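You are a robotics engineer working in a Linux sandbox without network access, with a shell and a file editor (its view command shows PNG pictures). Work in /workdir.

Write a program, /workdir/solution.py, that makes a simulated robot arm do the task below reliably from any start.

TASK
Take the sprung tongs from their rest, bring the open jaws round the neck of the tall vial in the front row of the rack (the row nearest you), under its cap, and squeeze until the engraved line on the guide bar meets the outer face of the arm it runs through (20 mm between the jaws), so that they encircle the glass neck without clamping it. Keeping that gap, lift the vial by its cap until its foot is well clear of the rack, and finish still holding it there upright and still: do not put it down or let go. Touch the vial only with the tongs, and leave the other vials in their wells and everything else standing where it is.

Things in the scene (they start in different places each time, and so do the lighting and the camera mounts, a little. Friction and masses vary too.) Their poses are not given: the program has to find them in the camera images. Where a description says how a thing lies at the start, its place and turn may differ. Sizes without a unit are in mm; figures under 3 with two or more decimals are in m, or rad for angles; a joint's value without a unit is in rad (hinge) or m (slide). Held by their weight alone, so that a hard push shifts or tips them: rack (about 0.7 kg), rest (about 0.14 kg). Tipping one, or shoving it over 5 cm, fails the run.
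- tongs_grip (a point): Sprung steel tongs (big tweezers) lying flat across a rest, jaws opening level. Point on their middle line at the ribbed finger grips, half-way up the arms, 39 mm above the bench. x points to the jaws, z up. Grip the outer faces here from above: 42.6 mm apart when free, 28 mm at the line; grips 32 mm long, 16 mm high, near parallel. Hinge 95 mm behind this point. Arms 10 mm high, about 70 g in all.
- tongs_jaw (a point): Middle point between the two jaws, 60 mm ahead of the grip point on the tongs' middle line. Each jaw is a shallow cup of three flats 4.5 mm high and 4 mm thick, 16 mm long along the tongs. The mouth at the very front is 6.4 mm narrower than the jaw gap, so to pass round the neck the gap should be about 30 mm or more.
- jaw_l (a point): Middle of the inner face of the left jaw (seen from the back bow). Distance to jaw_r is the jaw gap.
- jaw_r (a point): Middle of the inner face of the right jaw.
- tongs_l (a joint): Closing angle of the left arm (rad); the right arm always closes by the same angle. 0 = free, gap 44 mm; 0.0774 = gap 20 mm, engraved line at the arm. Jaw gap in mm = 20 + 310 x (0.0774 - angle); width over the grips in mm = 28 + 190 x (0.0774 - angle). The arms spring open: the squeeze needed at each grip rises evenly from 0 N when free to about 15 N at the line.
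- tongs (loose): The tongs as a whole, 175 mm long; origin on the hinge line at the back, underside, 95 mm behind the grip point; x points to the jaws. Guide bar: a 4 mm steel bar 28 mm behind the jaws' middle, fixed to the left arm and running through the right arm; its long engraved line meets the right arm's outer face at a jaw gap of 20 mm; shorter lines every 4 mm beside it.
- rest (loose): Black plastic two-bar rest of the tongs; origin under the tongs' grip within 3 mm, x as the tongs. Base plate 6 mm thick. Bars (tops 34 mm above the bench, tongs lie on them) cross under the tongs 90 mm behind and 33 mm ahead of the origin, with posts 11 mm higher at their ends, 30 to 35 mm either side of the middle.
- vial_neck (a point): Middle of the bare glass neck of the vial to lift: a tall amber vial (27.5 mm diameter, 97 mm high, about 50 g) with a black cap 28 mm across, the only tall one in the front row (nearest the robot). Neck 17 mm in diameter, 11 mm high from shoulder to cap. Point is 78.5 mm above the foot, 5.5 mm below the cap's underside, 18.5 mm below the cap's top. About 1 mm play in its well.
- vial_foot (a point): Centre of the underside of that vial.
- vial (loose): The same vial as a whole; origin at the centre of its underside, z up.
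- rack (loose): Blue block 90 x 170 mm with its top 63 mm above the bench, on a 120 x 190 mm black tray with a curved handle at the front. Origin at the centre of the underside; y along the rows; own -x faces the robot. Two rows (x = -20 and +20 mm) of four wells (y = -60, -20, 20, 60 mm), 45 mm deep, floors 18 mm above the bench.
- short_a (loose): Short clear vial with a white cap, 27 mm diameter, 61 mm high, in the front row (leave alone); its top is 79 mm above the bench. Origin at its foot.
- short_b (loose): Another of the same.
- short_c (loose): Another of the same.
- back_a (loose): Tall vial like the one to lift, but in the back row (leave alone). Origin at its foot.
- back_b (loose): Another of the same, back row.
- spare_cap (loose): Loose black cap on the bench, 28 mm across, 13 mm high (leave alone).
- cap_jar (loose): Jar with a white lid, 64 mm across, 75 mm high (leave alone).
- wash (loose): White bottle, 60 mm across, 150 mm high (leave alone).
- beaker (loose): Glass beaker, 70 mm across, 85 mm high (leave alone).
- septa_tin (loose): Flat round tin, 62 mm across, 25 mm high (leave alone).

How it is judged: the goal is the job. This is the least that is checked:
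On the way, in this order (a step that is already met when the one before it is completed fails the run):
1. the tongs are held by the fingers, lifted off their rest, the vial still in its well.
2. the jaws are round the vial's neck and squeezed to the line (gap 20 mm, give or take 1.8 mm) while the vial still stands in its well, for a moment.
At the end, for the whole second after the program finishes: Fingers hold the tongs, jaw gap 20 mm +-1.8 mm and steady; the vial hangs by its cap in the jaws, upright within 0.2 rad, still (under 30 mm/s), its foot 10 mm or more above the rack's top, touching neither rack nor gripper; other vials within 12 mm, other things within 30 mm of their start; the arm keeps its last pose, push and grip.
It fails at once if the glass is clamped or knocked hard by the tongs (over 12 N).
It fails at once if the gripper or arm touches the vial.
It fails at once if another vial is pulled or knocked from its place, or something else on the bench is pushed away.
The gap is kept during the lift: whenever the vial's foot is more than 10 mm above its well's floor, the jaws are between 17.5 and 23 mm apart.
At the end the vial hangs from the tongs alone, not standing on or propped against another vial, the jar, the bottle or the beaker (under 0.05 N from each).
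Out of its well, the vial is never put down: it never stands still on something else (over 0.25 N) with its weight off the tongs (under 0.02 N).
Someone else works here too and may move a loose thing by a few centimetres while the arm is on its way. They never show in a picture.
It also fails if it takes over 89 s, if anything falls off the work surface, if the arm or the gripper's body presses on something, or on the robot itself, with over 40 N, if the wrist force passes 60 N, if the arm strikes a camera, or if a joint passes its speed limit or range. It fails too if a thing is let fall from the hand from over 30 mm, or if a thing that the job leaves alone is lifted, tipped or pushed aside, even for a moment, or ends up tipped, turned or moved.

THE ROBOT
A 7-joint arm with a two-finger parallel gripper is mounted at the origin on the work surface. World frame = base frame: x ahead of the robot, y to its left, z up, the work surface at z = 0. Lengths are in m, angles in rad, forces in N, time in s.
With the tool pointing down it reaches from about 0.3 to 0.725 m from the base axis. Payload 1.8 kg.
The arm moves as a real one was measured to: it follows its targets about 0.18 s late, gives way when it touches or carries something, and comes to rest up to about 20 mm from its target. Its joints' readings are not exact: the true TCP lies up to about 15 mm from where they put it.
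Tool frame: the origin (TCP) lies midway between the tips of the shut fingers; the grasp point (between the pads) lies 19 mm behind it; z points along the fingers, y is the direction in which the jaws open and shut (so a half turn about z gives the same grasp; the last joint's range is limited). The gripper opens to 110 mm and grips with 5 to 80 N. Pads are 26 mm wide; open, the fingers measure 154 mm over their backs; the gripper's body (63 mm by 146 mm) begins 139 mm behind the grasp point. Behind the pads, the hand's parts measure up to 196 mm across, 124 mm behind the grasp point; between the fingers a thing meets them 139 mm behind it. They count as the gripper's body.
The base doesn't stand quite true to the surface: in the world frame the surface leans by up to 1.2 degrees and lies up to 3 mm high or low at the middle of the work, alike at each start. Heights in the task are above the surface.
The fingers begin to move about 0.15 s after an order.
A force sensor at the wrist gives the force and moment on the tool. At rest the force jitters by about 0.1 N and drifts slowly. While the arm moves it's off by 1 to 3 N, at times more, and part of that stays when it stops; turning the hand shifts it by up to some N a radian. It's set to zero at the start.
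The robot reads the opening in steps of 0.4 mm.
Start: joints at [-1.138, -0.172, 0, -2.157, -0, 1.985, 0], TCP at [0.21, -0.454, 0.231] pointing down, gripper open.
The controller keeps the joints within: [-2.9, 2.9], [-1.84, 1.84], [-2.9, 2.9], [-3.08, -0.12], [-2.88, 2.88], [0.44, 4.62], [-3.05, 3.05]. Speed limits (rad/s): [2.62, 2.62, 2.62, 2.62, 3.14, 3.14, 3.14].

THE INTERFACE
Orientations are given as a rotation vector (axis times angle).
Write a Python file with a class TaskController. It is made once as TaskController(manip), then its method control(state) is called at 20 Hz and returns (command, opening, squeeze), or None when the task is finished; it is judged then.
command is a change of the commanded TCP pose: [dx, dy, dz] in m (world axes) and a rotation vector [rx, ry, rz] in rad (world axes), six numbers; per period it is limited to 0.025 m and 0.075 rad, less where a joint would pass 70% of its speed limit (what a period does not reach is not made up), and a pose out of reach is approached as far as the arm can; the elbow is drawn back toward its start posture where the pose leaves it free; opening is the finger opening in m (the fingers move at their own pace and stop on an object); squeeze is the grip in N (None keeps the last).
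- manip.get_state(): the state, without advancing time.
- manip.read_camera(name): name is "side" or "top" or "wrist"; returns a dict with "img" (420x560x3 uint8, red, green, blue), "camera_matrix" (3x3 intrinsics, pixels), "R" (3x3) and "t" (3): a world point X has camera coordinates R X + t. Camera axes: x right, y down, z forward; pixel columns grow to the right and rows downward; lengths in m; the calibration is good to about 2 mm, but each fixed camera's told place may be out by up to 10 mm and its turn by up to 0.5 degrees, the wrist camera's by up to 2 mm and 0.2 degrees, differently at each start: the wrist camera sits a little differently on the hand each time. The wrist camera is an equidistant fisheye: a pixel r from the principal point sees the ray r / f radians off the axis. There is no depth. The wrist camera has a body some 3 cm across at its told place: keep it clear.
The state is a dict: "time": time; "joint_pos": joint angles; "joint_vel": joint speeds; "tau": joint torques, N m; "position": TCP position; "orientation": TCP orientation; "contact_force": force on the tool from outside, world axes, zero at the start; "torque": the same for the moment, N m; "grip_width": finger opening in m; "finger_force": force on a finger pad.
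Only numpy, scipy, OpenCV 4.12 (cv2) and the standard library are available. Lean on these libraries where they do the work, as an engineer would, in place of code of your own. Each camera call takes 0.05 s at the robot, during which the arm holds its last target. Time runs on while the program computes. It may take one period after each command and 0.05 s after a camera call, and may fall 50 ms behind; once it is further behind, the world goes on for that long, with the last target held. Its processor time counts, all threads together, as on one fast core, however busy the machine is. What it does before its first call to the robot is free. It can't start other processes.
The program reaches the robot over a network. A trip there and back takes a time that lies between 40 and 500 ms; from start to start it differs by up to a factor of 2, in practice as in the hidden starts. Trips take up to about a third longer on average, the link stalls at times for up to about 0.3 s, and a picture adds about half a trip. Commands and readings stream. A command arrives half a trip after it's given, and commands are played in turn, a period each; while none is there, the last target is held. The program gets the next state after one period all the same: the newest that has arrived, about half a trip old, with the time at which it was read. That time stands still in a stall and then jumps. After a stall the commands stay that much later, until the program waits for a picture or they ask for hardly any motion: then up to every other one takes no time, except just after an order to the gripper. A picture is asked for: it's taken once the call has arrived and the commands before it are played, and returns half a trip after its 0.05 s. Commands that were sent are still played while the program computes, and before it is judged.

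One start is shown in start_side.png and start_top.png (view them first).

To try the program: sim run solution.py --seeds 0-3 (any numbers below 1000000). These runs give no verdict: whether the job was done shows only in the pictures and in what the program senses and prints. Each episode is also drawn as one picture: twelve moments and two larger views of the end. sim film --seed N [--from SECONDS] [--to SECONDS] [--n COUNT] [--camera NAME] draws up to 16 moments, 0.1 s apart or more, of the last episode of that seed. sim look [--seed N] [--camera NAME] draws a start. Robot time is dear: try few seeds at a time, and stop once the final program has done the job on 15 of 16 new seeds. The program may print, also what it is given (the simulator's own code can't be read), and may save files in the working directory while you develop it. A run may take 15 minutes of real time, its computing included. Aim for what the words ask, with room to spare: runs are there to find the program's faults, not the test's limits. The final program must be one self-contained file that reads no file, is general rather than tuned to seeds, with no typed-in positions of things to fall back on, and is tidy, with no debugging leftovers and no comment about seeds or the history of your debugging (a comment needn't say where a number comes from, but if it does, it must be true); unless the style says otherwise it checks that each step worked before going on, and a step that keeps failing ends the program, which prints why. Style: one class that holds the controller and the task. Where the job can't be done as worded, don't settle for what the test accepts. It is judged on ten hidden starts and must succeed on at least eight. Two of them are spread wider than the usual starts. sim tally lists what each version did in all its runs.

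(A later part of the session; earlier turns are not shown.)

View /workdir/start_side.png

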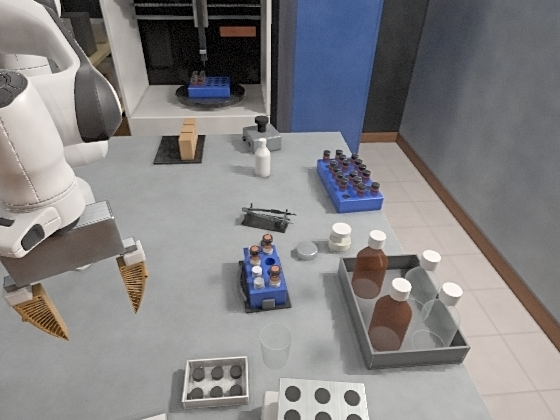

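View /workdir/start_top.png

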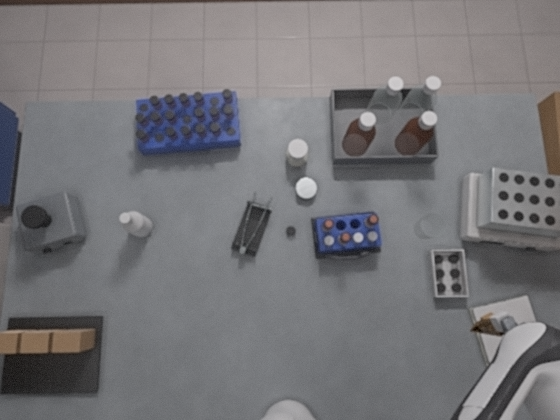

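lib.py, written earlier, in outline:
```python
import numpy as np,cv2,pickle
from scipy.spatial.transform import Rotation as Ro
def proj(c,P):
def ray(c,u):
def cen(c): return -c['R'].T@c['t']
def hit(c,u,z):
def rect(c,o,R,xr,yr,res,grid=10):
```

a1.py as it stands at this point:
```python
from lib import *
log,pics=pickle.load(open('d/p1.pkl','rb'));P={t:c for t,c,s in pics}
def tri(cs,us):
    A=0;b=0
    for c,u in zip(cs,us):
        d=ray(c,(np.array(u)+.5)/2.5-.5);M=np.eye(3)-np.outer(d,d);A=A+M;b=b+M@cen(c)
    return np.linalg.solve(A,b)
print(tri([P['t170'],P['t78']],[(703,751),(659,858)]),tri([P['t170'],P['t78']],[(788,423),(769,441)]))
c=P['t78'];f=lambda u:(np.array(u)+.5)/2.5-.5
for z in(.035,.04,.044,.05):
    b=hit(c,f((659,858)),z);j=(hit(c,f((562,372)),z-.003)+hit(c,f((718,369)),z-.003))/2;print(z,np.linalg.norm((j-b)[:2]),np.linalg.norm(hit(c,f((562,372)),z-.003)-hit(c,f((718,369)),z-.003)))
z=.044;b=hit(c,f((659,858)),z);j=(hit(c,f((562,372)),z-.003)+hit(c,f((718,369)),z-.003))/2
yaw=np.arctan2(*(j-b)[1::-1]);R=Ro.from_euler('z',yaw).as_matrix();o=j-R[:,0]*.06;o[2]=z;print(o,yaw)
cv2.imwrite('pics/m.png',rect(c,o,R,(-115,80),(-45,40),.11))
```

```bash
cd /workdir; cat > solution.py <<'E'
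"""Lift the tall front-row vial by its cap with the sprung tongs.

The top camera gives rough places.  Everything fine is measured with the wrist
camera, by fitting the edges of known shapes, so that the jaws and the vial are
compared in one camera's frame and the arm's own errors drop out.  The fingers
flex, so the opening that brings the tongs to their line is found by sight too.

Poses are 4 x 4 matrices; lengths are in m unless a name ends in _MM.
"""
import bisect

import cv2
import numpy as np
from scipy.optimize import least_squares
from scipy.spatial.transform import Rotation

# Tongs: origin at the grip point, x to the jaws; shapes are as at the line.
HINGE_X, JAW_X = -0.095, 0.060
FREE_GAP, LINE_GAP, GAP_PER_RAD = 0.044, 0.020, 0.310
WIDTH_PER_GAP = 190 / 310
GRIP_Z = 0.039
ARM_X_MM = (-95.0, -50.0, -16.0, 16.0, 50.5)
ARM_Y_MM = (5.0, 11.1, 12.6, 12.6, 10.1)
ARM_HALF_MM, ARM_TOP_MM = 1.4, 5.0
BAR_X_MM, BAR_END_MM, BAR_HALF_MM = 32.0, -50.0, 2.0

# Rack: origin at the centre of its top face.
RACK_Z = 0.063
RACK_HALF = (0.045, 0.085)
FRONT_WELLS = [(-0.020, y) for y in (-0.060, -0.020, 0.020, 0.060)]
CAP_ABOVE_RACK, NECK_BELOW_CAP = 0.052, 0.0185
SEPTUM_RADIUS = 0.009

# Arm: modified Denavit-Hartenberg rows (a, d, alpha), stiffness and friction.
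LINKS = [(0, 0.333, 0), (0, 0, -np.pi / 2), (0, 0.316, np.pi / 2), (0.0825, 0, np.pi / 2),
         (-0.0825, 0.384, -np.pi / 2), (0, 0, np.pi / 2), (0.088, 0.107, np.pi / 2)]
JOINT_STIFFNESS = np.diag([40.0, 30, 50, 25, 35, 25, 10])
FLANGE_STIFFNESS = np.diag([400.0, 400, 400, 15, 15, 15])
JOINT_FRICTION = np.array([0, 0.9, 0, 0.6, 0.4, 0.5, 0.2])
SAG_FORCE = 2.2
PERIOD, LAG = 0.05, 0.42

# Choices of the plan.
GRIP_DEPTH = 0.016      # the tongs' middle line behind the fingertips
CLEAR_OPENING = 0.064   # fingers round the free tongs
CARRY_GAP = 0.034       # jaws on the way to the neck
TRAVEL_Z = 0.185
STAND_OFF = 0.035       # jaws short of the neck when they come down to its height
MAX_SLANT = 0.65        # of the approach from the rack's own x axis
LIFT = 0.080


class TaskController:
    def __init__(self, manip):
        self.manip = manip
        self.state = None
        self.task = self.run()
        self.opening, self.squeeze = 0.090, 25.0
        self.target = None          # where the TCP should be
        self.commanded = None       # where the arm has been told to go
        self.trim = np.zeros(6)     # offset between the two, from feedback
        self.preload = np.zeros(6)  # offset between the two, against friction
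        self.history = []
        self.correcting = False
        self.tool_in_camera = None
        self.tongs_in_tool = None

    def control(self, state):
        self.state = state
        if self.target is None:
            self.target = self.commanded = self.tool_pose()
        try:
            next(self.task)
        except StopIteration:
            return None
        except RuntimeError as reason:
            print(f"Stopped at {state['time']:.1f} s: {reason}")
            return None
        return self.servo(), self.opening, self.squeeze

    # ---------------------------------------------------------------- the task

    def run(self):
        tongs, rack = self.survey()
        yield from self.take_tongs(tongs)
        line = yield from self.find_line()
        yield from self.encircle_neck(rack, line)
        yield from self.lift_vial(line)
        print(f"Done at {self.state['time']:.1f} s: the vial hangs in the jaws.")

    def survey(self):
        """Rough poses of tongs and rack; also notes how the wrist camera is mounted."""
        wrist = self.picture("wrist")
        self.tool_in_camera = wrist["from_world"] @ self.tool_pose()
        top = self.picture("top")
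        middle, half = np.array([0.55, 0.0]), (0.26, 0.48)
        tongs = self.search(top, "tongs", middle, half, 0.0, 1.3, 0.003)
        rack = self.search(top, "rack", middle, half, 0.0, 0.9, 0.003)
        if tongs is None or rack is None:
            raise RuntimeError("the top camera does not show both the tongs and the rack")
        return tongs, rack

    def take_tongs(self, tongs):
        """Come down on the grips in stages, looking each time, and lift the tongs."""
        above = self.hand_over(tongs)
        yield from self.move(self.raised(above, TRAVEL_Z - above[2, 3]), 0.35)
        for height in (0.085, 0.045):
            yield from self.move(self.raised(self.hand_over(tongs), height), 0.12)
            yield from self.settle(0.004, 1.0)
            tongs, _ = yield from self.look(self.locate_tongs, tongs, "the tongs")
        self.opening = CLEAR_OPENING
        yield from self.move(self.raised(self.hand_over(tongs), 0.040), 0.04)
        yield from self.settle(0.003, 1.5)
        for _ in range(4):
            yield from self.move(self.hand_over(tongs), 0.035, guarded=True)
            yield from self.settle(0.0012, 2.0)
            tongs, tool = yield from self.look(self.locate_tongs, tongs, "the tongs")
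            if np.linalg.norm(self.difference(self.hand_over(tongs), tool)[:3]) < 0.0022:
                break
        else:
            raise RuntimeError("the fingers do not come to the grips")
        self.tongs_in_tool = np.linalg.inv(tool) @ tongs
        self.tongs_in_tool[1, 3] = 0.0

        self.target, self.correcting = self.tool_pose(), False
        self.opening = self.nominal_opening(FREE_GAP) + 0.006
        yield from self.wait(0.3)
        yield from self.pinch(self.nominal_opening(CARRY_GAP), 0.02)
        if self.state["finger_force"] < 2.0:
            raise RuntimeError("the fingers closed without meeting the tongs")
        yield from self.move(self.raised(self.target, 0.022), 0.016, guarded=True)
        yield from self.wait(0.3)

    def find_line(self):
        """Trial squeeze over the dark rest: the opening and pad force at the line."""
        carry_opening = self.opening
        gap, _ = yield from self.look(self.measure_gap, (CARRY_GAP, 5.0), "the tongs in the hand")
        for _ in range(5):
            previous = gap
            yield from self.pinch(self.opening + (LINE_GAP - gap) * WIDTH_PER_GAP * 1.1, 0.02)
            gap, _ = yield from self.look(self.measure_gap, (LINE_GAP, 4.0), "the tongs in the hand")
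            if abs(gap - LINE_GAP) < 0.0004:
                break
            if abs(gap - previous) < 0.3 * abs(previous - LINE_GAP):
                self.squeeze += 5.0
        else:
            raise RuntimeError("the tongs cannot be squeezed to their line")
        line = {"opening": self.opening, "force": self.state["finger_force"]}
        self.opening = carry_opening
        self.squeeze = line["force"] + 4.0
        return line

    def encircle_neck(self, rack, line):
        """Bring the open jaws round the neck and squeeze them to the line."""
        carry_opening = self.opening
        yield from self.move(self.raised(self.target, TRAVEL_Z - self.target[2, 3]), 0.2)
        yaw = self.approach_yaw(rack, rack[:3, 3])
        above = self.hand_at_jaws(rack[:3, 3], yaw, 0.04)
        yield from self.move(self.raised(above, TRAVEL_Z - above[2, 3]), 0.3)
        yield from self.settle(0.006, 0.8)
        if self.state["finger_force"] < 2.0:
            raise RuntimeError("the tongs are no longer in the fingers")
        (rack, neck), _ = yield from self.look(self.locate_vial, rack, "the vial")
        yaw = self.approach_yaw(rack, neck)

        for _ in range(2):
            rack = yield from self.bring_jaws(rack, neck, yaw)
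            self.correcting = False
            yield from self.pinch(line["opening"], 0.008)
            if self.state["finger_force"] < line["force"] + 1.2:
                break
            yield from self.pinch(carry_opening, 0.02)
            yield from self.move(self.target @ self.pose([-STAND_OFF, 0, 0]), 0.03)
            (rack, neck), _ = yield from self.look(self.locate_vial, rack, "the vial")
        else:
            raise RuntimeError("the jaws meet something before the line")
        self.rack = rack
        yield from self.keep_line(line)

    def bring_jaws(self, rack, neck, yaw):
        """Down in front of the vial, then level onto its neck; returns the rack's pose."""
        for height, speed in ((0.045, 0.12), (0.0, 0.04)):
            for _ in range(3):
                goal = self.raised(self.hand_at_jaws(neck, yaw, STAND_OFF), height)
                yield from self.move(goal, speed, guarded=height == 0)
                yield from self.settle(0.002, 1.2)
                previous = neck
                (rack, neck), _ = yield from self.look(self.locate_vial, rack, "the vial")
                if np.linalg.norm(neck - previous) < 0.008:
                    break
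            else:
                raise RuntimeError("the vial does not stay in one place")
        for _ in range(5):
            yield from self.move(self.hand_at_jaws(neck, yaw), 0.02, guarded=True)
            yield from self.settle(0.0007, 2.0)
            (rack, neck), tool = yield from self.look(self.locate_vial, rack, "the vial")
            miss = self.apply(np.linalg.inv(tool @ self.tongs_in_tool), neck) - [JAW_X, 0, 0]
            if np.all(np.abs(miss) < (0.0013, 0.001, 0.001)):
                self.target = self.tool_pose()
                return rack
        raise RuntimeError("the jaws do not come to the middle of the neck")

    def keep_line(self, line):
        """Check the gap by pad force and by sight."""
        gap = self.measure_gap(self.picture("wrist"), (LINE_GAP, 0.0))
        yield

    def lift_vial(self, line):
        """Draw the vial out along its well and check that it came along."""
        up = self.rack[:3, 2]
        for distance, speed in ((0.010, 0.006), (LIFT - 0.010, 0.022)):
            yield from self.move(self.pose(up * distance) @ self.target, speed, guarded=True)
        yield from self.settle(0.003, 1.5)
        self.correcting = False
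        yield from self.wait(1.0)
        yield from self.look(self.hanging_cap, None, "the vial in the jaws")
        yield from self.keep_line(line)

    # ------------------------------------------------------------ hand targets

    def hand_over(self, tongs):
        """TCP pose, pointing down, that has the pads at the grips."""
        return self.pointing_down(tongs[:3, 3] - [0, 0, GRIP_DEPTH], self.yaw_of(tongs))

    def hand_at_jaws(self, point, yaw, short=0.0):
        """TCP pose, pointing down, that has the jaws' middle `short` before the point."""
        hand = self.pointing_down(np.zeros(3), yaw)
        hand[:3, 3] = point - self.apply(hand @ self.tongs_in_tool, [JAW_X, 0, 0]) - short * hand[:3, 0]
        return hand

    def approach_yaw(self, rack, point):
        """Heading from the robot's base, which keeps the tongs' tail over the
        clear bench, as far as the neighbouring vials allow."""
        yaw = self.yaw_of(rack)
        return np.clip(np.arctan2(point[1], point[0]), yaw - MAX_SLANT, yaw + MAX_SLANT)

    @staticmethod
    def nominal_opening(gap):
        return 0.028 + (gap - LINE_GAP) * WIDTH_PER_GAP

    # ------------------------------------------------------------------ motion

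    def move(self, goal, speed, guarded=False):
        """Smooth straight move of the target; a guarded one stops at a push."""
        start, step = self.target, self.difference(goal, self.target)
        duration = 1.5 * max(np.linalg.norm(step[:3]) / speed, np.linalg.norm(step[3:]) / 0.9, 0.2)
        self.correcting = speed < 0.05
        force, pushes = self.state["contact_force"], 0
        for u in np.linspace(0, 1, int(duration / PERIOD) + 2)[1:]:
            self.target = self.shifted(start, step * u * u * (3 - 2 * u))
            yield
            pushed = guarded and np.linalg.norm(self.state["contact_force"] - force) > 6.0
            pushes = pushes + 1 if pushed else 0
            if pushes >= 3:
                self.target = self.tool_pose()
                yield from self.wait(0.3)
                raise RuntimeError("the hand met something on its way")

    def settle(self, tolerance, timeout):
        """Wait until the arm rests near its target, or for the timeout."""
        yield from self.wait(LAG)
        self.correcting = True
        calm = 0
        for _ in range(int(timeout / PERIOD)):
            error = self.difference(self.target, self.tool_pose())
            near = np.linalg.norm(error[:3]) < tolerance and np.linalg.norm(error[3:]) < 8 * tolerance
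            calm = calm + 1 if near else 0
            if calm >= 4:
                return
            yield

    def wait(self, duration):
        for _ in range(round(duration / PERIOD)):
            yield

    def pinch(self, opening, speed):
        """Ramp the fingers to an opening and wait until the pad force is steady."""
        count = int(abs(opening - self.opening) / speed / PERIOD) + 2
        for self.opening in np.linspace(self.opening, opening, count)[1:]:
            yield
        until = self.state["time"] + 0.6
        forces = []
        while len(forces) < 40:
            yield
            forces.append(self.state["finger_force"])
            if self.state["time"] > until and np.ptp(forces[-4:]) < 0.1:
                break

    def servo(self):
        """The command that follows the target despite the arm's sag and friction."""
        now, tool = self.state["time"], self.tool_pose()
        if self.correcting and self.history and now > self.history[-1][0]:
            index = max(bisect.bisect(self.history, now - LAG, key=lambda entry: entry[0]) - 1, 0)
            _, old_target, old_trim = self.history[index]
            self.trim = self.trim + 0.12 * (self.difference(old_target, tool) + old_trim - self.trim)
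        if self.correcting:
            self.preload = self.preload + self.friction_step(tool)
        self.history.append((now, self.target, self.trim))
        wanted = self.shifted(self.target, self.trim + self.preload)
        command = self.difference(wanted, self.commanded)
        command /= max(1.0, np.linalg.norm(command[:3]) / 0.024, np.linalg.norm(command[3:]) / 0.07)
        self.commanded = self.shifted(self.commanded, command)
        return command

    def friction_step(self, tool):
        """Extra offset that loads each joint that has to turn up to near its breakaway torque."""
        frame, frames = np.eye(4), []
        for (a, d, alpha), angle in zip(LINKS, self.state["joint_pos"]):
            frame = frame @ self.pose([a, 0, 0], [alpha, 0, 0]) @ self.pose([0, 0, d], [0, 0, angle])
            frames.append(frame)
        axes, origins = np.array(frames)[:, :3, 2], np.array(frames)[:, :3, 3]
        at_tool, at_flange = (np.hstack([np.cross(axes, point - origins), axes]).T
                              for point in (tool[:3, 3], origins[-1]))
        stiffness = JOINT_STIFFNESS + at_flange.T @ FLANGE_STIFFNESS @ at_flange
        to_joints = np.linalg.pinv(at_tool * [1, 1, 0, 1, 1, 1, 1], 1e-4)
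        way = to_joints @ self.difference(self.target, tool)
        direction = np.sign(way) * (np.abs(way) > 0.002) * (JOINT_FRICTION > 0)
        torque = stiffness @ to_joints @ (self.trim + self.preload) - SAG_FORCE * at_flange[2]
        lacking = direction * np.maximum(JOINT_FRICTION - direction * torque, 0)
        return 0.35 * at_tool @ np.linalg.solve(stiffness, lacking)

    # ------------------------------------------------------------------ vision

    def picture(self, name):
        view = dict(self.manip.read_camera(name), fisheye=name == "wrist")
        view["from_world"] = np.vstack([np.column_stack([view["R"], view["t"]]), [0, 0, 0, 1]])
        colour = view["img"].astype(np.float32)
        view["grey"] = colour.mean(axis=2)
        view["blue"] = colour[..., 2] - colour[..., 0]
        return view

    def tool_at(self, view):
        """The TCP's pose when a wrist picture was taken."""
        return np.linalg.inv(view["from_world"]) @ self.tool_in_camera

    def look(self, measure, guess, what):
        """Take wrist pictures until the measurement works; returns it and the TCP's pose."""
        for _ in range(4):
            view = self.picture("wrist")
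            result = measure(view, guess)
            yield
            if result is not None:
                return result, self.tool_at(view)
            yield from self.wait(0.2)
        raise RuntimeError(f"the wrist camera cannot make out {what}")

    def project(self, view, points):
        local = self.apply(view["from_world"], points)
        radius = np.maximum(np.linalg.norm(local[..., :2], axis=-1), 1e-9)
        scale = np.arctan2(radius, local[..., 2]) / radius if view["fisheye"] else 1 / local[..., 2]
        matrix = view["camera_matrix"]
        return local[..., :2] * scale[..., None] * matrix.diagonal()[:2] + matrix[:2, 2]

    @staticmethod
    def sample(image, pixels):
        return cv2.remap(image, pixels.astype(np.float32), None, cv2.INTER_CUBIC,
                         borderMode=cv2.BORDER_REPLICATE)

    def search(self, view, thing, centre, half, yaw, yaw_span, cell):
        """Rough pose of the tongs or the rack: the best match of a drawing in a plan view."""
        def box(x0, x1, y):
            return np.array([(x0, -y), (x1, -y), (x1, y), (x0, y)])

        height = RACK_Z if thing == "rack" else GRIP_Z
        reach = round(0.125 / cell)
        xs, ys = (c + cell * np.arange(-round(h / cell) - reach, round(h / cell) + reach + 1)
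                  for c, h in zip(centre, half))
        grid = np.stack(np.broadcast_arrays(xs, ys[:, None], height), axis=-1)
        pixels = self.project(view, grid)
        if thing == "rack":
            plan = np.clip(self.sample(view["blue"], pixels), 10, 40)
            shapes, blur = [(box(-RACK_HALF[0], RACK_HALF[0], RACK_HALF[1]), 1.0)], 0.04
        else:
            plan = np.log(self.sample(view["grey"], pixels).clip(0) + 20)
            shapes, blur = [(box(-0.096, 0.045, 0.034), -1.0)], 0.02 if cell > 0.002 else 0.004
            if view["fisheye"]:
                shapes = []
            shapes += [(outline, 1.0) for outline in self.tongs_outlines()]

        def band_pass(image):
            coarse = cv2.blur(image, (2 * round(blur / cell) + 1,) * 2)
            return cv2.GaussianBlur(image - coarse, (0, 0), 1.0)

        plan = band_pass(plan)
        best = (0.0, None)
        for angle in yaw + np.arange(-yaw_span, yaw_span + 0.01, 0.06):
            turn = self.pose([0, 0, 0], [0, 0, angle])
            drawing = np.full((2 * reach + 1,) * 2, 128, np.uint8)
            for outline, shade in shapes:
                corners = np.round(16 * (outline @ turn[:2, :2].T / cell + reach)).astype(np.int32)
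                cv2.fillPoly(drawing, [corners], 128 + 100 * shade, cv2.LINE_AA, 4)
            template = band_pass(drawing.astype(np.float32))
            scores = cv2.matchTemplate(plan, template, cv2.TM_CCORR) / np.linalg.norm(template)
            _, score, _, (column, row) = cv2.minMaxLoc(scores)
            if score > best[0]:
                best = (score, self.pose(grid[row + reach, column + reach]) @ turn)
        return best[1]

    def fit_edges(self, view, image, model, spread, reaches, signed=True):
        """Fit a model's parameters, each about 0 with the given spread, to edges in an image.

        model(parameters) gives short pieces of edge as world end points, brighter on
        their left as seen from above.  Returns the parameters and which pieces were met."""
        def pieces(x):
            ends = self.project(view, model(x))
            return ends, ends.mean(axis=1)

        spread = np.asarray(spread, float)
        x = np.zeros(len(spread))
        for reach in reaches:
            ends, middles = pieces(x)
            along = ends[:, 1] - ends[:, 0]
            normals = along[:, ::-1] * [1, -1] / np.linalg.norm(along, axis=1, keepdims=True)
            offsets = np.arange(-reach - 0.75, reach + 0.76, 0.25)
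            points = middles[:, None] + np.linspace(-0.5, 0.5, 8)[:, None] * along[:, None]
            pixels = points[:, :, None] + offsets[:, None] * normals[:, None, None]
            profiles = self.sample(image, pixels.reshape(len(ends), -1, 2))
            profiles = profiles.reshape(pixels.shape[:3]).mean(axis=1)
            slopes = profiles[:, 4:] - profiles[:, :-4]
            slopes = slopes if signed else np.abs(slopes)
            peak, rows = slopes[:, 1:-1].argmax(axis=1) + 1, np.arange(len(ends))
            before, top, after = (slopes[rows, peak + k] for k in (-1, 0, 1))
            seen = (top > 5) & (top >= before) & (top >= after)
            seen &= np.all((middles > 3) & (middles < np.array(image.shape[::-1]) - 4), axis=1)
            shift = offsets[peak + 2] + 0.125 * (after - before) / np.maximum(2 * top - before - after, 1e-6)
            found = middles + shift[:, None] * normals

            def misses(scaled):
                return np.sum((pieces(scaled * spread)[1] - found) * normals, axis=1)

            def residuals(scaled):
                return np.concatenate([misses(scaled)[seen], 0.25 * scaled])

            x = spread * least_squares(residuals, x / spread, loss="cauchy",
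                                       f_scale=max(0.2 * reach, 0.35), max_nfev=12).x
        return x, seen & (np.abs(misses(x / spread)) < 0.7)

    # ------------------------------------------------------------- the tongs

    @staticmethod
    def swing(points_mm, side, gap):
        """Points drawn on the left arm at the line, on the arm of a side (+1 left) at a gap."""
        angle = (gap - LINE_GAP) / GAP_PER_RAD
        points = np.array(points_mm, float) / 1000
        x, y = points[..., 0] - HINGE_X, points[..., 1].copy()
        points[..., 0] = HINGE_X + x * np.cos(angle) - y * np.sin(angle)
        points[..., 1] = side * (x * np.sin(angle) + y * np.cos(angle))
        return points

    def tongs_outlines(self):
        middle = np.column_stack([ARM_X_MM, ARM_Y_MM])
        arm = np.vstack([middle + [0, 0.5], middle[::-1] - [0, 0.5]])
        bar = [(BAR_X_MM + dx, y) for dx, y in ((-1, 10), (1, 10), (1, BAR_END_MM), (-1, BAR_END_MM))]
        return [self.swing(shape, side, FREE_GAP) for shape, side in ((arm, 1), (arm, -1), (bar, 1))]

    def tongs_edges(self, rear, bar_gap):
        """Function of the gap and of a swelling of the steel (mm): edge pieces of the
        top faces, in the tongs' frame.  The bar's pieces avoid the arm at bar_gap."""
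        spans = [(18, 23), (23, 28), (36, 40), (40, 44)]
        spans += [(x, x + 8) for x in range(-68, -20, 8)] + [(44, 49)] if rear else []
        xs = np.array(spans, float)
        middle = np.stack(np.broadcast_arrays(xs, np.interp(xs, ARM_X_MM, ARM_Y_MM), ARM_TOP_MM), axis=-1)
        crossing = -11.5 - 820 * (bar_gap - LINE_GAP)
        ys = np.array([(y, y + 6) for y in np.arange(BAR_END_MM + 1, 0, 6) if abs(y + 3 - crossing) > 7])
        bar = np.stack(np.broadcast_arrays(BAR_X_MM, ys, BAR_HALF_MM), axis=-1)
        tip = np.array([[(BAR_X_MM + dx, BAR_END_MM, BAR_HALF_MM) for dx in (-1.2, 1.2)]] * 2)

        def edges(gap, swell):
            out, ahead = np.array([0, ARM_HALF_MM + swell, 0]), np.array([BAR_HALF_MM + swell, 0, 0])
            arm = np.vstack([middle - out, (middle + out)[:, ::-1]])
            rod = np.vstack([bar + ahead, (bar - ahead)[:, ::-1], tip - [0, swell, 0]])
            return np.vstack([self.swing(arm, 1, gap), self.swing(arm, -1, gap)[:, ::-1],
                              self.swing(rod, 1, gap)])
        return edges

    def locate_tongs(self, view, guess):
        """Pose of the free tongs on their rest, or None."""
        edges = self.tongs_edges(True, FREE_GAP)
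        for wide in (False, True):
            start = guess
            if wide:
                start = self.search(view, "tongs", guess[:2, 3], (0.07, 0.07), self.yaw_of(guess), 0.48, 0.0015)
            start = self.pose(start[:3, 3], [0, 0, self.yaw_of(start)])
            x, met = self.fit_edges(
                view, view["grey"],
                lambda x: self.apply(self.shifted(start, x), edges(FREE_GAP, x[6])),
                [0.01, 0.01, 0.01, 0.015, 0.015, 0.1, 0.3], (5, 3, 1.5, 1.5))
            self.note = (wide, met.mean(), x)
            if met.mean() > 0.7:
                return self.shifted(start, x)
        return None

    def measure_gap(self, view, guess):
        """Jaw gap of the tongs in the hand, or None; updates where they sit in it."""
        gap, reach = guess
        tool = self.tool_at(view)
        edges = self.tongs_edges(False, gap)

        def seat(x):
            return self.tongs_in_tool @ self.pose([x[0], x[1], 0], [0, 0, x[2]])

        x, met = self.fit_edges(
            view, view["grey"], lambda x: self.apply(tool @ seat(x), edges(gap + x[3], x[4])),
            [0.003, 0.003, 0.03, 0.004, 0.3], (reach, 2, 1.5) if reach else (1.5, 1.0), signed=reach > 0)
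        self.note = (met.mean(), x)
        if met.mean() < 0.6:
            return None
        if reach:
            self.tongs_in_tool = seat(x)
        return gap + x[3]

    # --------------------------------------------------------------- the vial

    def locate_rack(self, view, guess):
        """Pose of the rack's top face, or None."""
        corners = np.array([(-1, -1, 0), (1, -1, 0), (1, 1, 0), (-1, 1, 0)]) * (*RACK_HALF, 0)
        sides = [np.linspace(a, b, count + 3)[1:-1]
                 for a, b, count in zip(corners, np.roll(corners, -1, axis=0), (12, 18, 12, 18))]
        edges = np.vstack([np.stack([side[:-1], side[1:]], axis=1) for side in sides])
        for wide in (False, True):
            start = guess
            if wide:
                start = self.search(view, "rack", guess[:2, 3], (0.07, 0.07), self.yaw_of(guess), 0.48, 0.002)
            start = self.pose(start[:3, 3], [0, 0, self.yaw_of(start)])
            x, met = self.fit_edges(view, view["blue"], lambda x: self.apply(self.shifted(start, x), edges),
                                    [0.01, 0.01, 0.01, 0.015, 0.015, 0.1], (8, 4, 2, 1.5))
            self.note = (wide, met.mean(), x)
            if min(np.mean(part) for part in np.split(met, [12, 30, 42])) > 0.3:
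                return self.shifted(start, x)
        return None

    def fit_cap(self, view, cap):
        """Centre and radius of the orange septum near a cap-top pose, or None."""
        grid = np.stack(np.broadcast_arrays(*np.meshgrid(*[np.linspace(-0.015, 0.015, 31)] * 2), 0), axis=-1)
        orange = self.sample(-view["blue"], self.project(view, self.apply(cap, grid)))
        inner = cv2.distanceTransform(np.pad(orange > 18, 1).astype(np.uint8), cv2.DIST_L2, 5)[1:-1, 1:-1]
        if inner.max() < 6:
            return None
        start = cap @ self.pose(grid[inner > inner.max() - 1].mean(axis=0))
        angles = np.linspace(0, 2 * np.pi, 25)
        circle = np.column_stack([np.cos(angles), np.sin(angles), 0 * angles])
        edges = np.stack([circle[:-1], circle[1:]], axis=1)
        x, met = self.fit_edges(
            view, -view["blue"],
            lambda x: self.apply(start, edges * (SEPTUM_RADIUS + x[2]) + [x[0], x[1], 0]),
            [0.003, 0.003, 0.001], (3, 1.5))
        if met.mean() < 0.7:
            return None
        return self.apply(start, [x[0], x[1], 0]), SEPTUM_RADIUS + x[2]

    def locate_vial(self, view, guess):
        """The rack's pose and the middle of the tall front vial's neck, or None."""
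        rack = self.locate_rack(view, guess)
        if rack is None:
            return None
        caps = [self.fit_cap(view, rack @ self.pose([x, y, CAP_ABOVE_RACK])) for x, y in FRONT_WELLS]
        caps = [cap for cap in caps if cap is not None]
        if len(caps) != 1:
            return None
        centre, self.septum_radius = caps[0]
        return rack, centre - NECK_BELOW_CAP * rack[:3, 2]

    def hanging_cap(self, view, _):
        """The cap's centre if, by its place and size, it rests on the jaws; else None."""
        top = self.tool_at(view) @ self.tongs_in_tool @ self.pose([JAW_X, 0, 0.01525])
        cap = self.fit_cap(view, top)
        self.note = cap and (self.apply(np.linalg.inv(top), cap[0]), cap[1], self.septum_radius)
        if cap is None or abs(cap[1] / self.septum_radius - 1) > 0.06:
            return None
        return cap[0]

    # --------------------------------------------------------------- geometry

    def tool_pose(self):
        return self.pose(self.state["position"], self.state["orientation"])

    @staticmethod
    def pose(position, rotation_vector=(0, 0, 0)):
        matrix = np.eye(4)
        matrix[:3, :3] = cv2.Rodrigues(np.array(rotation_vector, float))[0]
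        matrix[:3, 3] = position
        return matrix

    def pointing_down(self, position, yaw):
        return self.pose(position, [0, 0, yaw]) @ np.diag([1.0, -1, -1, 1])

    def raised(self, pose, height):
        return self.pose([0, 0, height]) @ pose

    def shifted(self, pose, step):
        """A pose moved by step[:3] and turned about its origin by step[3:6], in world axes."""
        moved = self.pose([0, 0, 0], step[3:6]) @ pose
        moved[:3, 3] = pose[:3, 3] + step[:3]
        return moved

    @staticmethod
    def difference(goal, pose):
        """The step that takes a pose to the goal."""
        turn = Rotation.from_matrix(goal[:3, :3] @ pose[:3, :3].T).as_rotvec()
        return np.concatenate([goal[:3, 3] - pose[:3, 3], turn])

    @staticmethod
    def apply(pose, points):
        return np.asarray(points) @ pose[:3, :3].T + pose[:3, 3]

    @staticmethod
    def yaw_of(pose):
        return np.arctan2(pose[1, 0], pose[0, 0])
E
cat > off.py <<'E'
from lib import *
import solution as S,glob,time
class M:
    def read_camera(s,n): return s.c
m=M();T=S.TaskController(m)
def V(c,n='wrist'): m.c=c;return T.picture(n)
def pp(P): return None if P is None else np.r_[P[:3,3]*1e3,Ro.from_matrix(P[:3,:3]).as_euler('xyz')*1e3].round(1)
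E
cat > t1.py <<'E'
from off import *
o=pickle.load(open(sorted(glob.glob('d/start*'))[0],'rb'));T.state=o['state'];T.tool_in_camera=V(o['wrist'])['from_world']@T.tool_pose()
ims=[]
for s in range(2,62):
    c=dict(o['top']);c['img']=cv2.imread('looks/top_%d.png'%s)[...,::-1].copy();v=V(c,'top');t0=time.process_time();im=c['img'][...,::-1].copy()
    for th,sp in(('tongs',1.3),('rack',.9)):
        P=T.search(v,th,np.array([.55,0]),(.26,.48),0,sp,.003);u=T.project(v,T.apply(P,[[0,0,0],[.07,0,0]])).round().astype(int);cv2.arrowedLine(im,u[0],u[1],(0,255,255))
    ims.append(im[140:320,120:440])
print(time.process_time()-t0)
cv2.imwrite('pics/m.png',np.vstack([np.hstack(ims[i*6:i*6+6]) for i in range(10)]))
v=V(o['top'],'top');tg=T.search(v,'tongs',np.array([.55,0]),(.26,.48),0,1.3,.003);rk=T.search(v,'rack',np.array([.55,0]),(.26,.48),0,.9,.003);print(pp(tg),pp(rk))
P={t:c for t,c,s in pickle.load(open('d/p1.pkl','rb'))[1]+pickle.load(open('d/p2.pkl','rb'))[1]}
for k in('t170','t90','t90b','t78','a','b','c'):
    t0=time.process_time();r=T.locate_tongs(V(P[k]),tg);print(k,pp(r),T.note,time.process_time()-t0)
    if r is not None: tg=r
T.tongs_in_tool=np.linalg.inv(T.tool_at(V(P['c'])))@tg;print(pp(T.tongs_in_tool))
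for k,g in(('c',(.044,4)),('d',(.034,5)),('e',(.034,5)),('f33',(.03,4)),('f30',(.025,4)),('f28',(.02,4)),('f27',(.02,4)),('f36',(.034,4)),('i',(.035,0)),('j',(.035,0)),('k',(.0225,0)),('m',(.0225,0))):
    print(k,T.measure_gap(V(P[k]),g),T.note,pp(T.tongs_in_tool))
for k in('r200','r140','r90','h','i','j','k','l0','l1','l2','l3','l4'):
    t0=time.process_time();v=V(P[k]);r=T.locate_vial(v,rk)
    if r: rk=r[0];print(k,pp(rk),r[1]*1e3,round(T.septum_radius*1e3,3),T.note[:2],1e3*T.apply(np.linalg.inv(T.tool_at(v)@T.tongs_in_tool),r[1]),time.process_time()-t0)
    else: print(k,T.note)
print(T.hanging_cap(V(P['m']),0),T.note)
E
python3 t1.py
```

View /workdir/pics/m.png

```text
0.10817127999999965
[ 592. -219.   39.    0.    0.  320.] [ 589.  198.   63.    0.    0. -300.]
t170 [ 592.2 -233.2   45.9   20.1   51.3  317.8] (True, np.float64(1.0), array([ 0.0017,  0.0008,  0.0069,  0.003 ,  0.055 , -0.0027,  0.0331])) 0.12528357199999895
t90 [ 592.  -230.6   46.3    4.    20.9  318.1] (False, np.float64(0.9333333333333333), array([-0.0001,  0.0026,  0.0004, -0.0027,  0.0211,  0.0003,  0.0195])) 0.03370086200000166
t90b [ 592.  -230.8   46.6   11.9   30.6  319.2] (False, np.float64(0.9833333333333333), array([-0.    , -0.0002,  0.0003,  0.0018,  0.0328,  0.0009,  0.0119])) 0.02896949400000004
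t78 [ 591.6 -230.7   46.2   19.8   27.5  320.4] (False, np.float64(1.0), array([-0.0004,  0.0001, -0.0003,  0.0101,  0.0323,  0.0009,  0.0365])) 0.032125079000000056
a [ 592.2 -232.5   47.7    9.2   15.2  314.9] (False, np.float64(0.9333333333333333), array([ 0.0006, -0.0018,  0.0015,  0.004 ,  0.0173, -0.0056, -0.0024])) 0.03343330199999883
b [ 591.6 -231.1   46.1   14.8   22.9  319.5] (False, np.float64(0.9666666666666667), array([-0.0006,  0.0014, -0.0016,  0.007 ,  0.0264,  0.0045,  0.0042])) 0.03472258400000072
c [ 591.4 -229.4   45.9   14.2   22.8  320.3] (False, np.float64(0.9666666666666667), array([-0.0003,  0.0017, -0.0002,  0.0063,  0.0261,  0.0006, -0.0464])) 0.03532524400000092
[    1.5    -0.8   -16.  -3127.4   -22.9    -5.3]
c 0.04406968600744525 (np.float64(0.9375), array([-0.    ,  0.    ,  0.0004,  0.0001, -0.0482])) [    1.5    -0.8   -16.  -3127.4   -22.8    -5.7]
d 0.03510092234905235 (np.float64(0.9), array([-0.0008, -0.0005, -0.0065,  0.0011, -0.0539])) [    0.8    -0.3   -16.  -3127.6   -22.9     0.8]
e 0.03525449538774679 (np.float64(0.8666666666666667), array([-0.0001,  0.0002, -0.0021,  0.0013, -0.12  ])) [    0.7    -0.5   -16.  -3127.6   -23.      2.9]
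f33 0.030624178444021738 (np.float64(0.9375), array([-0.0002, -0.0002,  0.0016,  0.0006, -0.069 ])) [    0.5    -0.3   -16.  -3127.6   -22.9     1.3]
f30 0.026374277510101858 (np.float64(1.0), array([-0.0003,  0.    ,  0.0005,  0.0014, -0.0924])) [    0.2    -0.3   -16.  -3127.6   -22.9     0.8]
f28 0.023560604953685494 (np.float64(1.0), array([-0.0001,  0.0001, -0.0007,  0.0036, -0.1158])) [    0.2    -0.4   -16.  -3127.6   -23.      1.5]
f27 0.02205972229312166 (np.float64(1.0), array([-0.0001,  0.0001, -0.0031,  0.0021, -0.0963])) [    0.1    -0.5   -16.  -3127.7   -23.      4.6]
f36 0.035167247150367606 (np.float64(0.9666666666666667), array([ 0.0006,  0.    ,  0.0014,  0.0012, -0.0939])) [    0.7    -0.5   -16.  -3127.6   -23.      3.2]
i 0.03542193618545927 (np.float64(0.8125), array([ 0.0003, -0.0003,  0.0025,  0.0004, -0.0369])) [    0.7    -0.5   -16.  -3127.6   -23.      3.2]
j 0.03501946737399423 (np.float64(0.84375), array([ 0.0001, -0.    , -0.0062,  0.    , -0.1247])) [    0.7    -0.5   -16.  -3127.6   -23.      3.2]
k 0.02373658612083636 (np.float64(0.71875), array([-0.0006, -0.0005,  0.0003,  0.0012,  0.068 ])) [    0.7    -0.5   -16.  -3127.6   -23.      3.2]
m 0.023455548520861985 (np.float64(0.84375), array([-0.0003, -0.0005,  0.0005,  0.001 ,  0.0613])) [    0.7    -0.5   -16.  -3127.6   -23.      3.2]
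r200 [ 596.7  194.9   73.5  -13.1  -10.3 -276.6] [561.0984 143.3403 107.5477] 9.058 (False, np.float64(0.8833333333333333)) [  87.304     0.1808 -103.3309] 0.026979930999999624
r140 [ 594.2  198.1   74.9  -25.7  -15.1 -273.1] [558.9942 145.325  109.7022] 8.784 (False, np.float64(0.8666666666666667)) [106.6749   2.285  -37.7007] 0.02730543200000035
r90 [ 592.7  199.6   73.9  -11.7  -26.5 -272.9] [558.0934 146.7837 107.5989] 8.837 (False, np.float64(0.8333333333333334)) [105.7613   2.5118  11.17  ] 0.027659301999999997
h [ 595.4  196.7   74.3  -16.8  -20.6 -275.9] [560.2686 144.339  108.4278] 8.909 (False, np.float64(0.8833333333333333)) [105.9832  -3.5454 -73.4272] 0.025552599000000953
i [ 592.9  199.5   73.2   -1.2  -21.8 -269.9] [558.3115 147.1552 106.3968] 8.958 (False, np.float64(0.8333333333333334)) [98.0628 -0.4868  8.7303] 0.027551821999999504
j [ 593.5  197.9   72.4   -9.2   -4.5 -269.5] [558.0157 145.5889 106.3265] 8.837 (False, np.float64(0.8833333333333333)) [58.6831 -1.584   4.1933] 0.032321140000000526
k [ 593.5  197.8   72.4  -10.6    0.1 -270.6] [557.9004 145.5735 106.5357] 8.871 (False, np.float64(0.8666666666666667)) [58.4994 -1.526   4.3902] 0.030494257000000857
l0 [ 593.6  197.8   72.4  -12.3    5.4 -271.8] [557.8079 145.5131 106.7009] 8.901 (False, np.float64(0.8333333333333334)) [57.8858 -1.9686  3.243 ] 0.029247525000000607
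l1 [ 593.6  197.8   72.5  -12.    -9.1 -271.6] [558.2511 145.4681 106.5073] 8.914 (False, np.float64(0.8833333333333333)) [58.2476 -1.963   2.2782] 0.028015702999999448
l2 [ 593.6  197.7   72.3   -4.7  -13.  -271.1] [561.1298 147.2395 105.8222] 8.899 (False, np.float64(0.9)) [59.6868 -0.0188 -0.1714] 0.025602948999999597
l3 [ 593.7  197.8   72.6   -7.5  -16.4 -270.5] [560.5452 147.0997 106.2085] 9.003 (False, np.float64(0.8666666666666667)) [59.7935  0.0672 -3.4668] 0.02515345900000021
l4 [ 593.7  197.6   72.6   -8.8  -13.1 -269.8] [560.3423 147.3253 106.35  ] 9.095 (False, np.float64(0.9166666666666666)) [59.8102  0.3531 -6.3253] 0.024095277000000692
[0.5613 0.1485 0.1981] (array([0.0009, 0.0021, 0.    ]), np.float64(0.008934340914398785), np.float64(0.009095128624596004))
```

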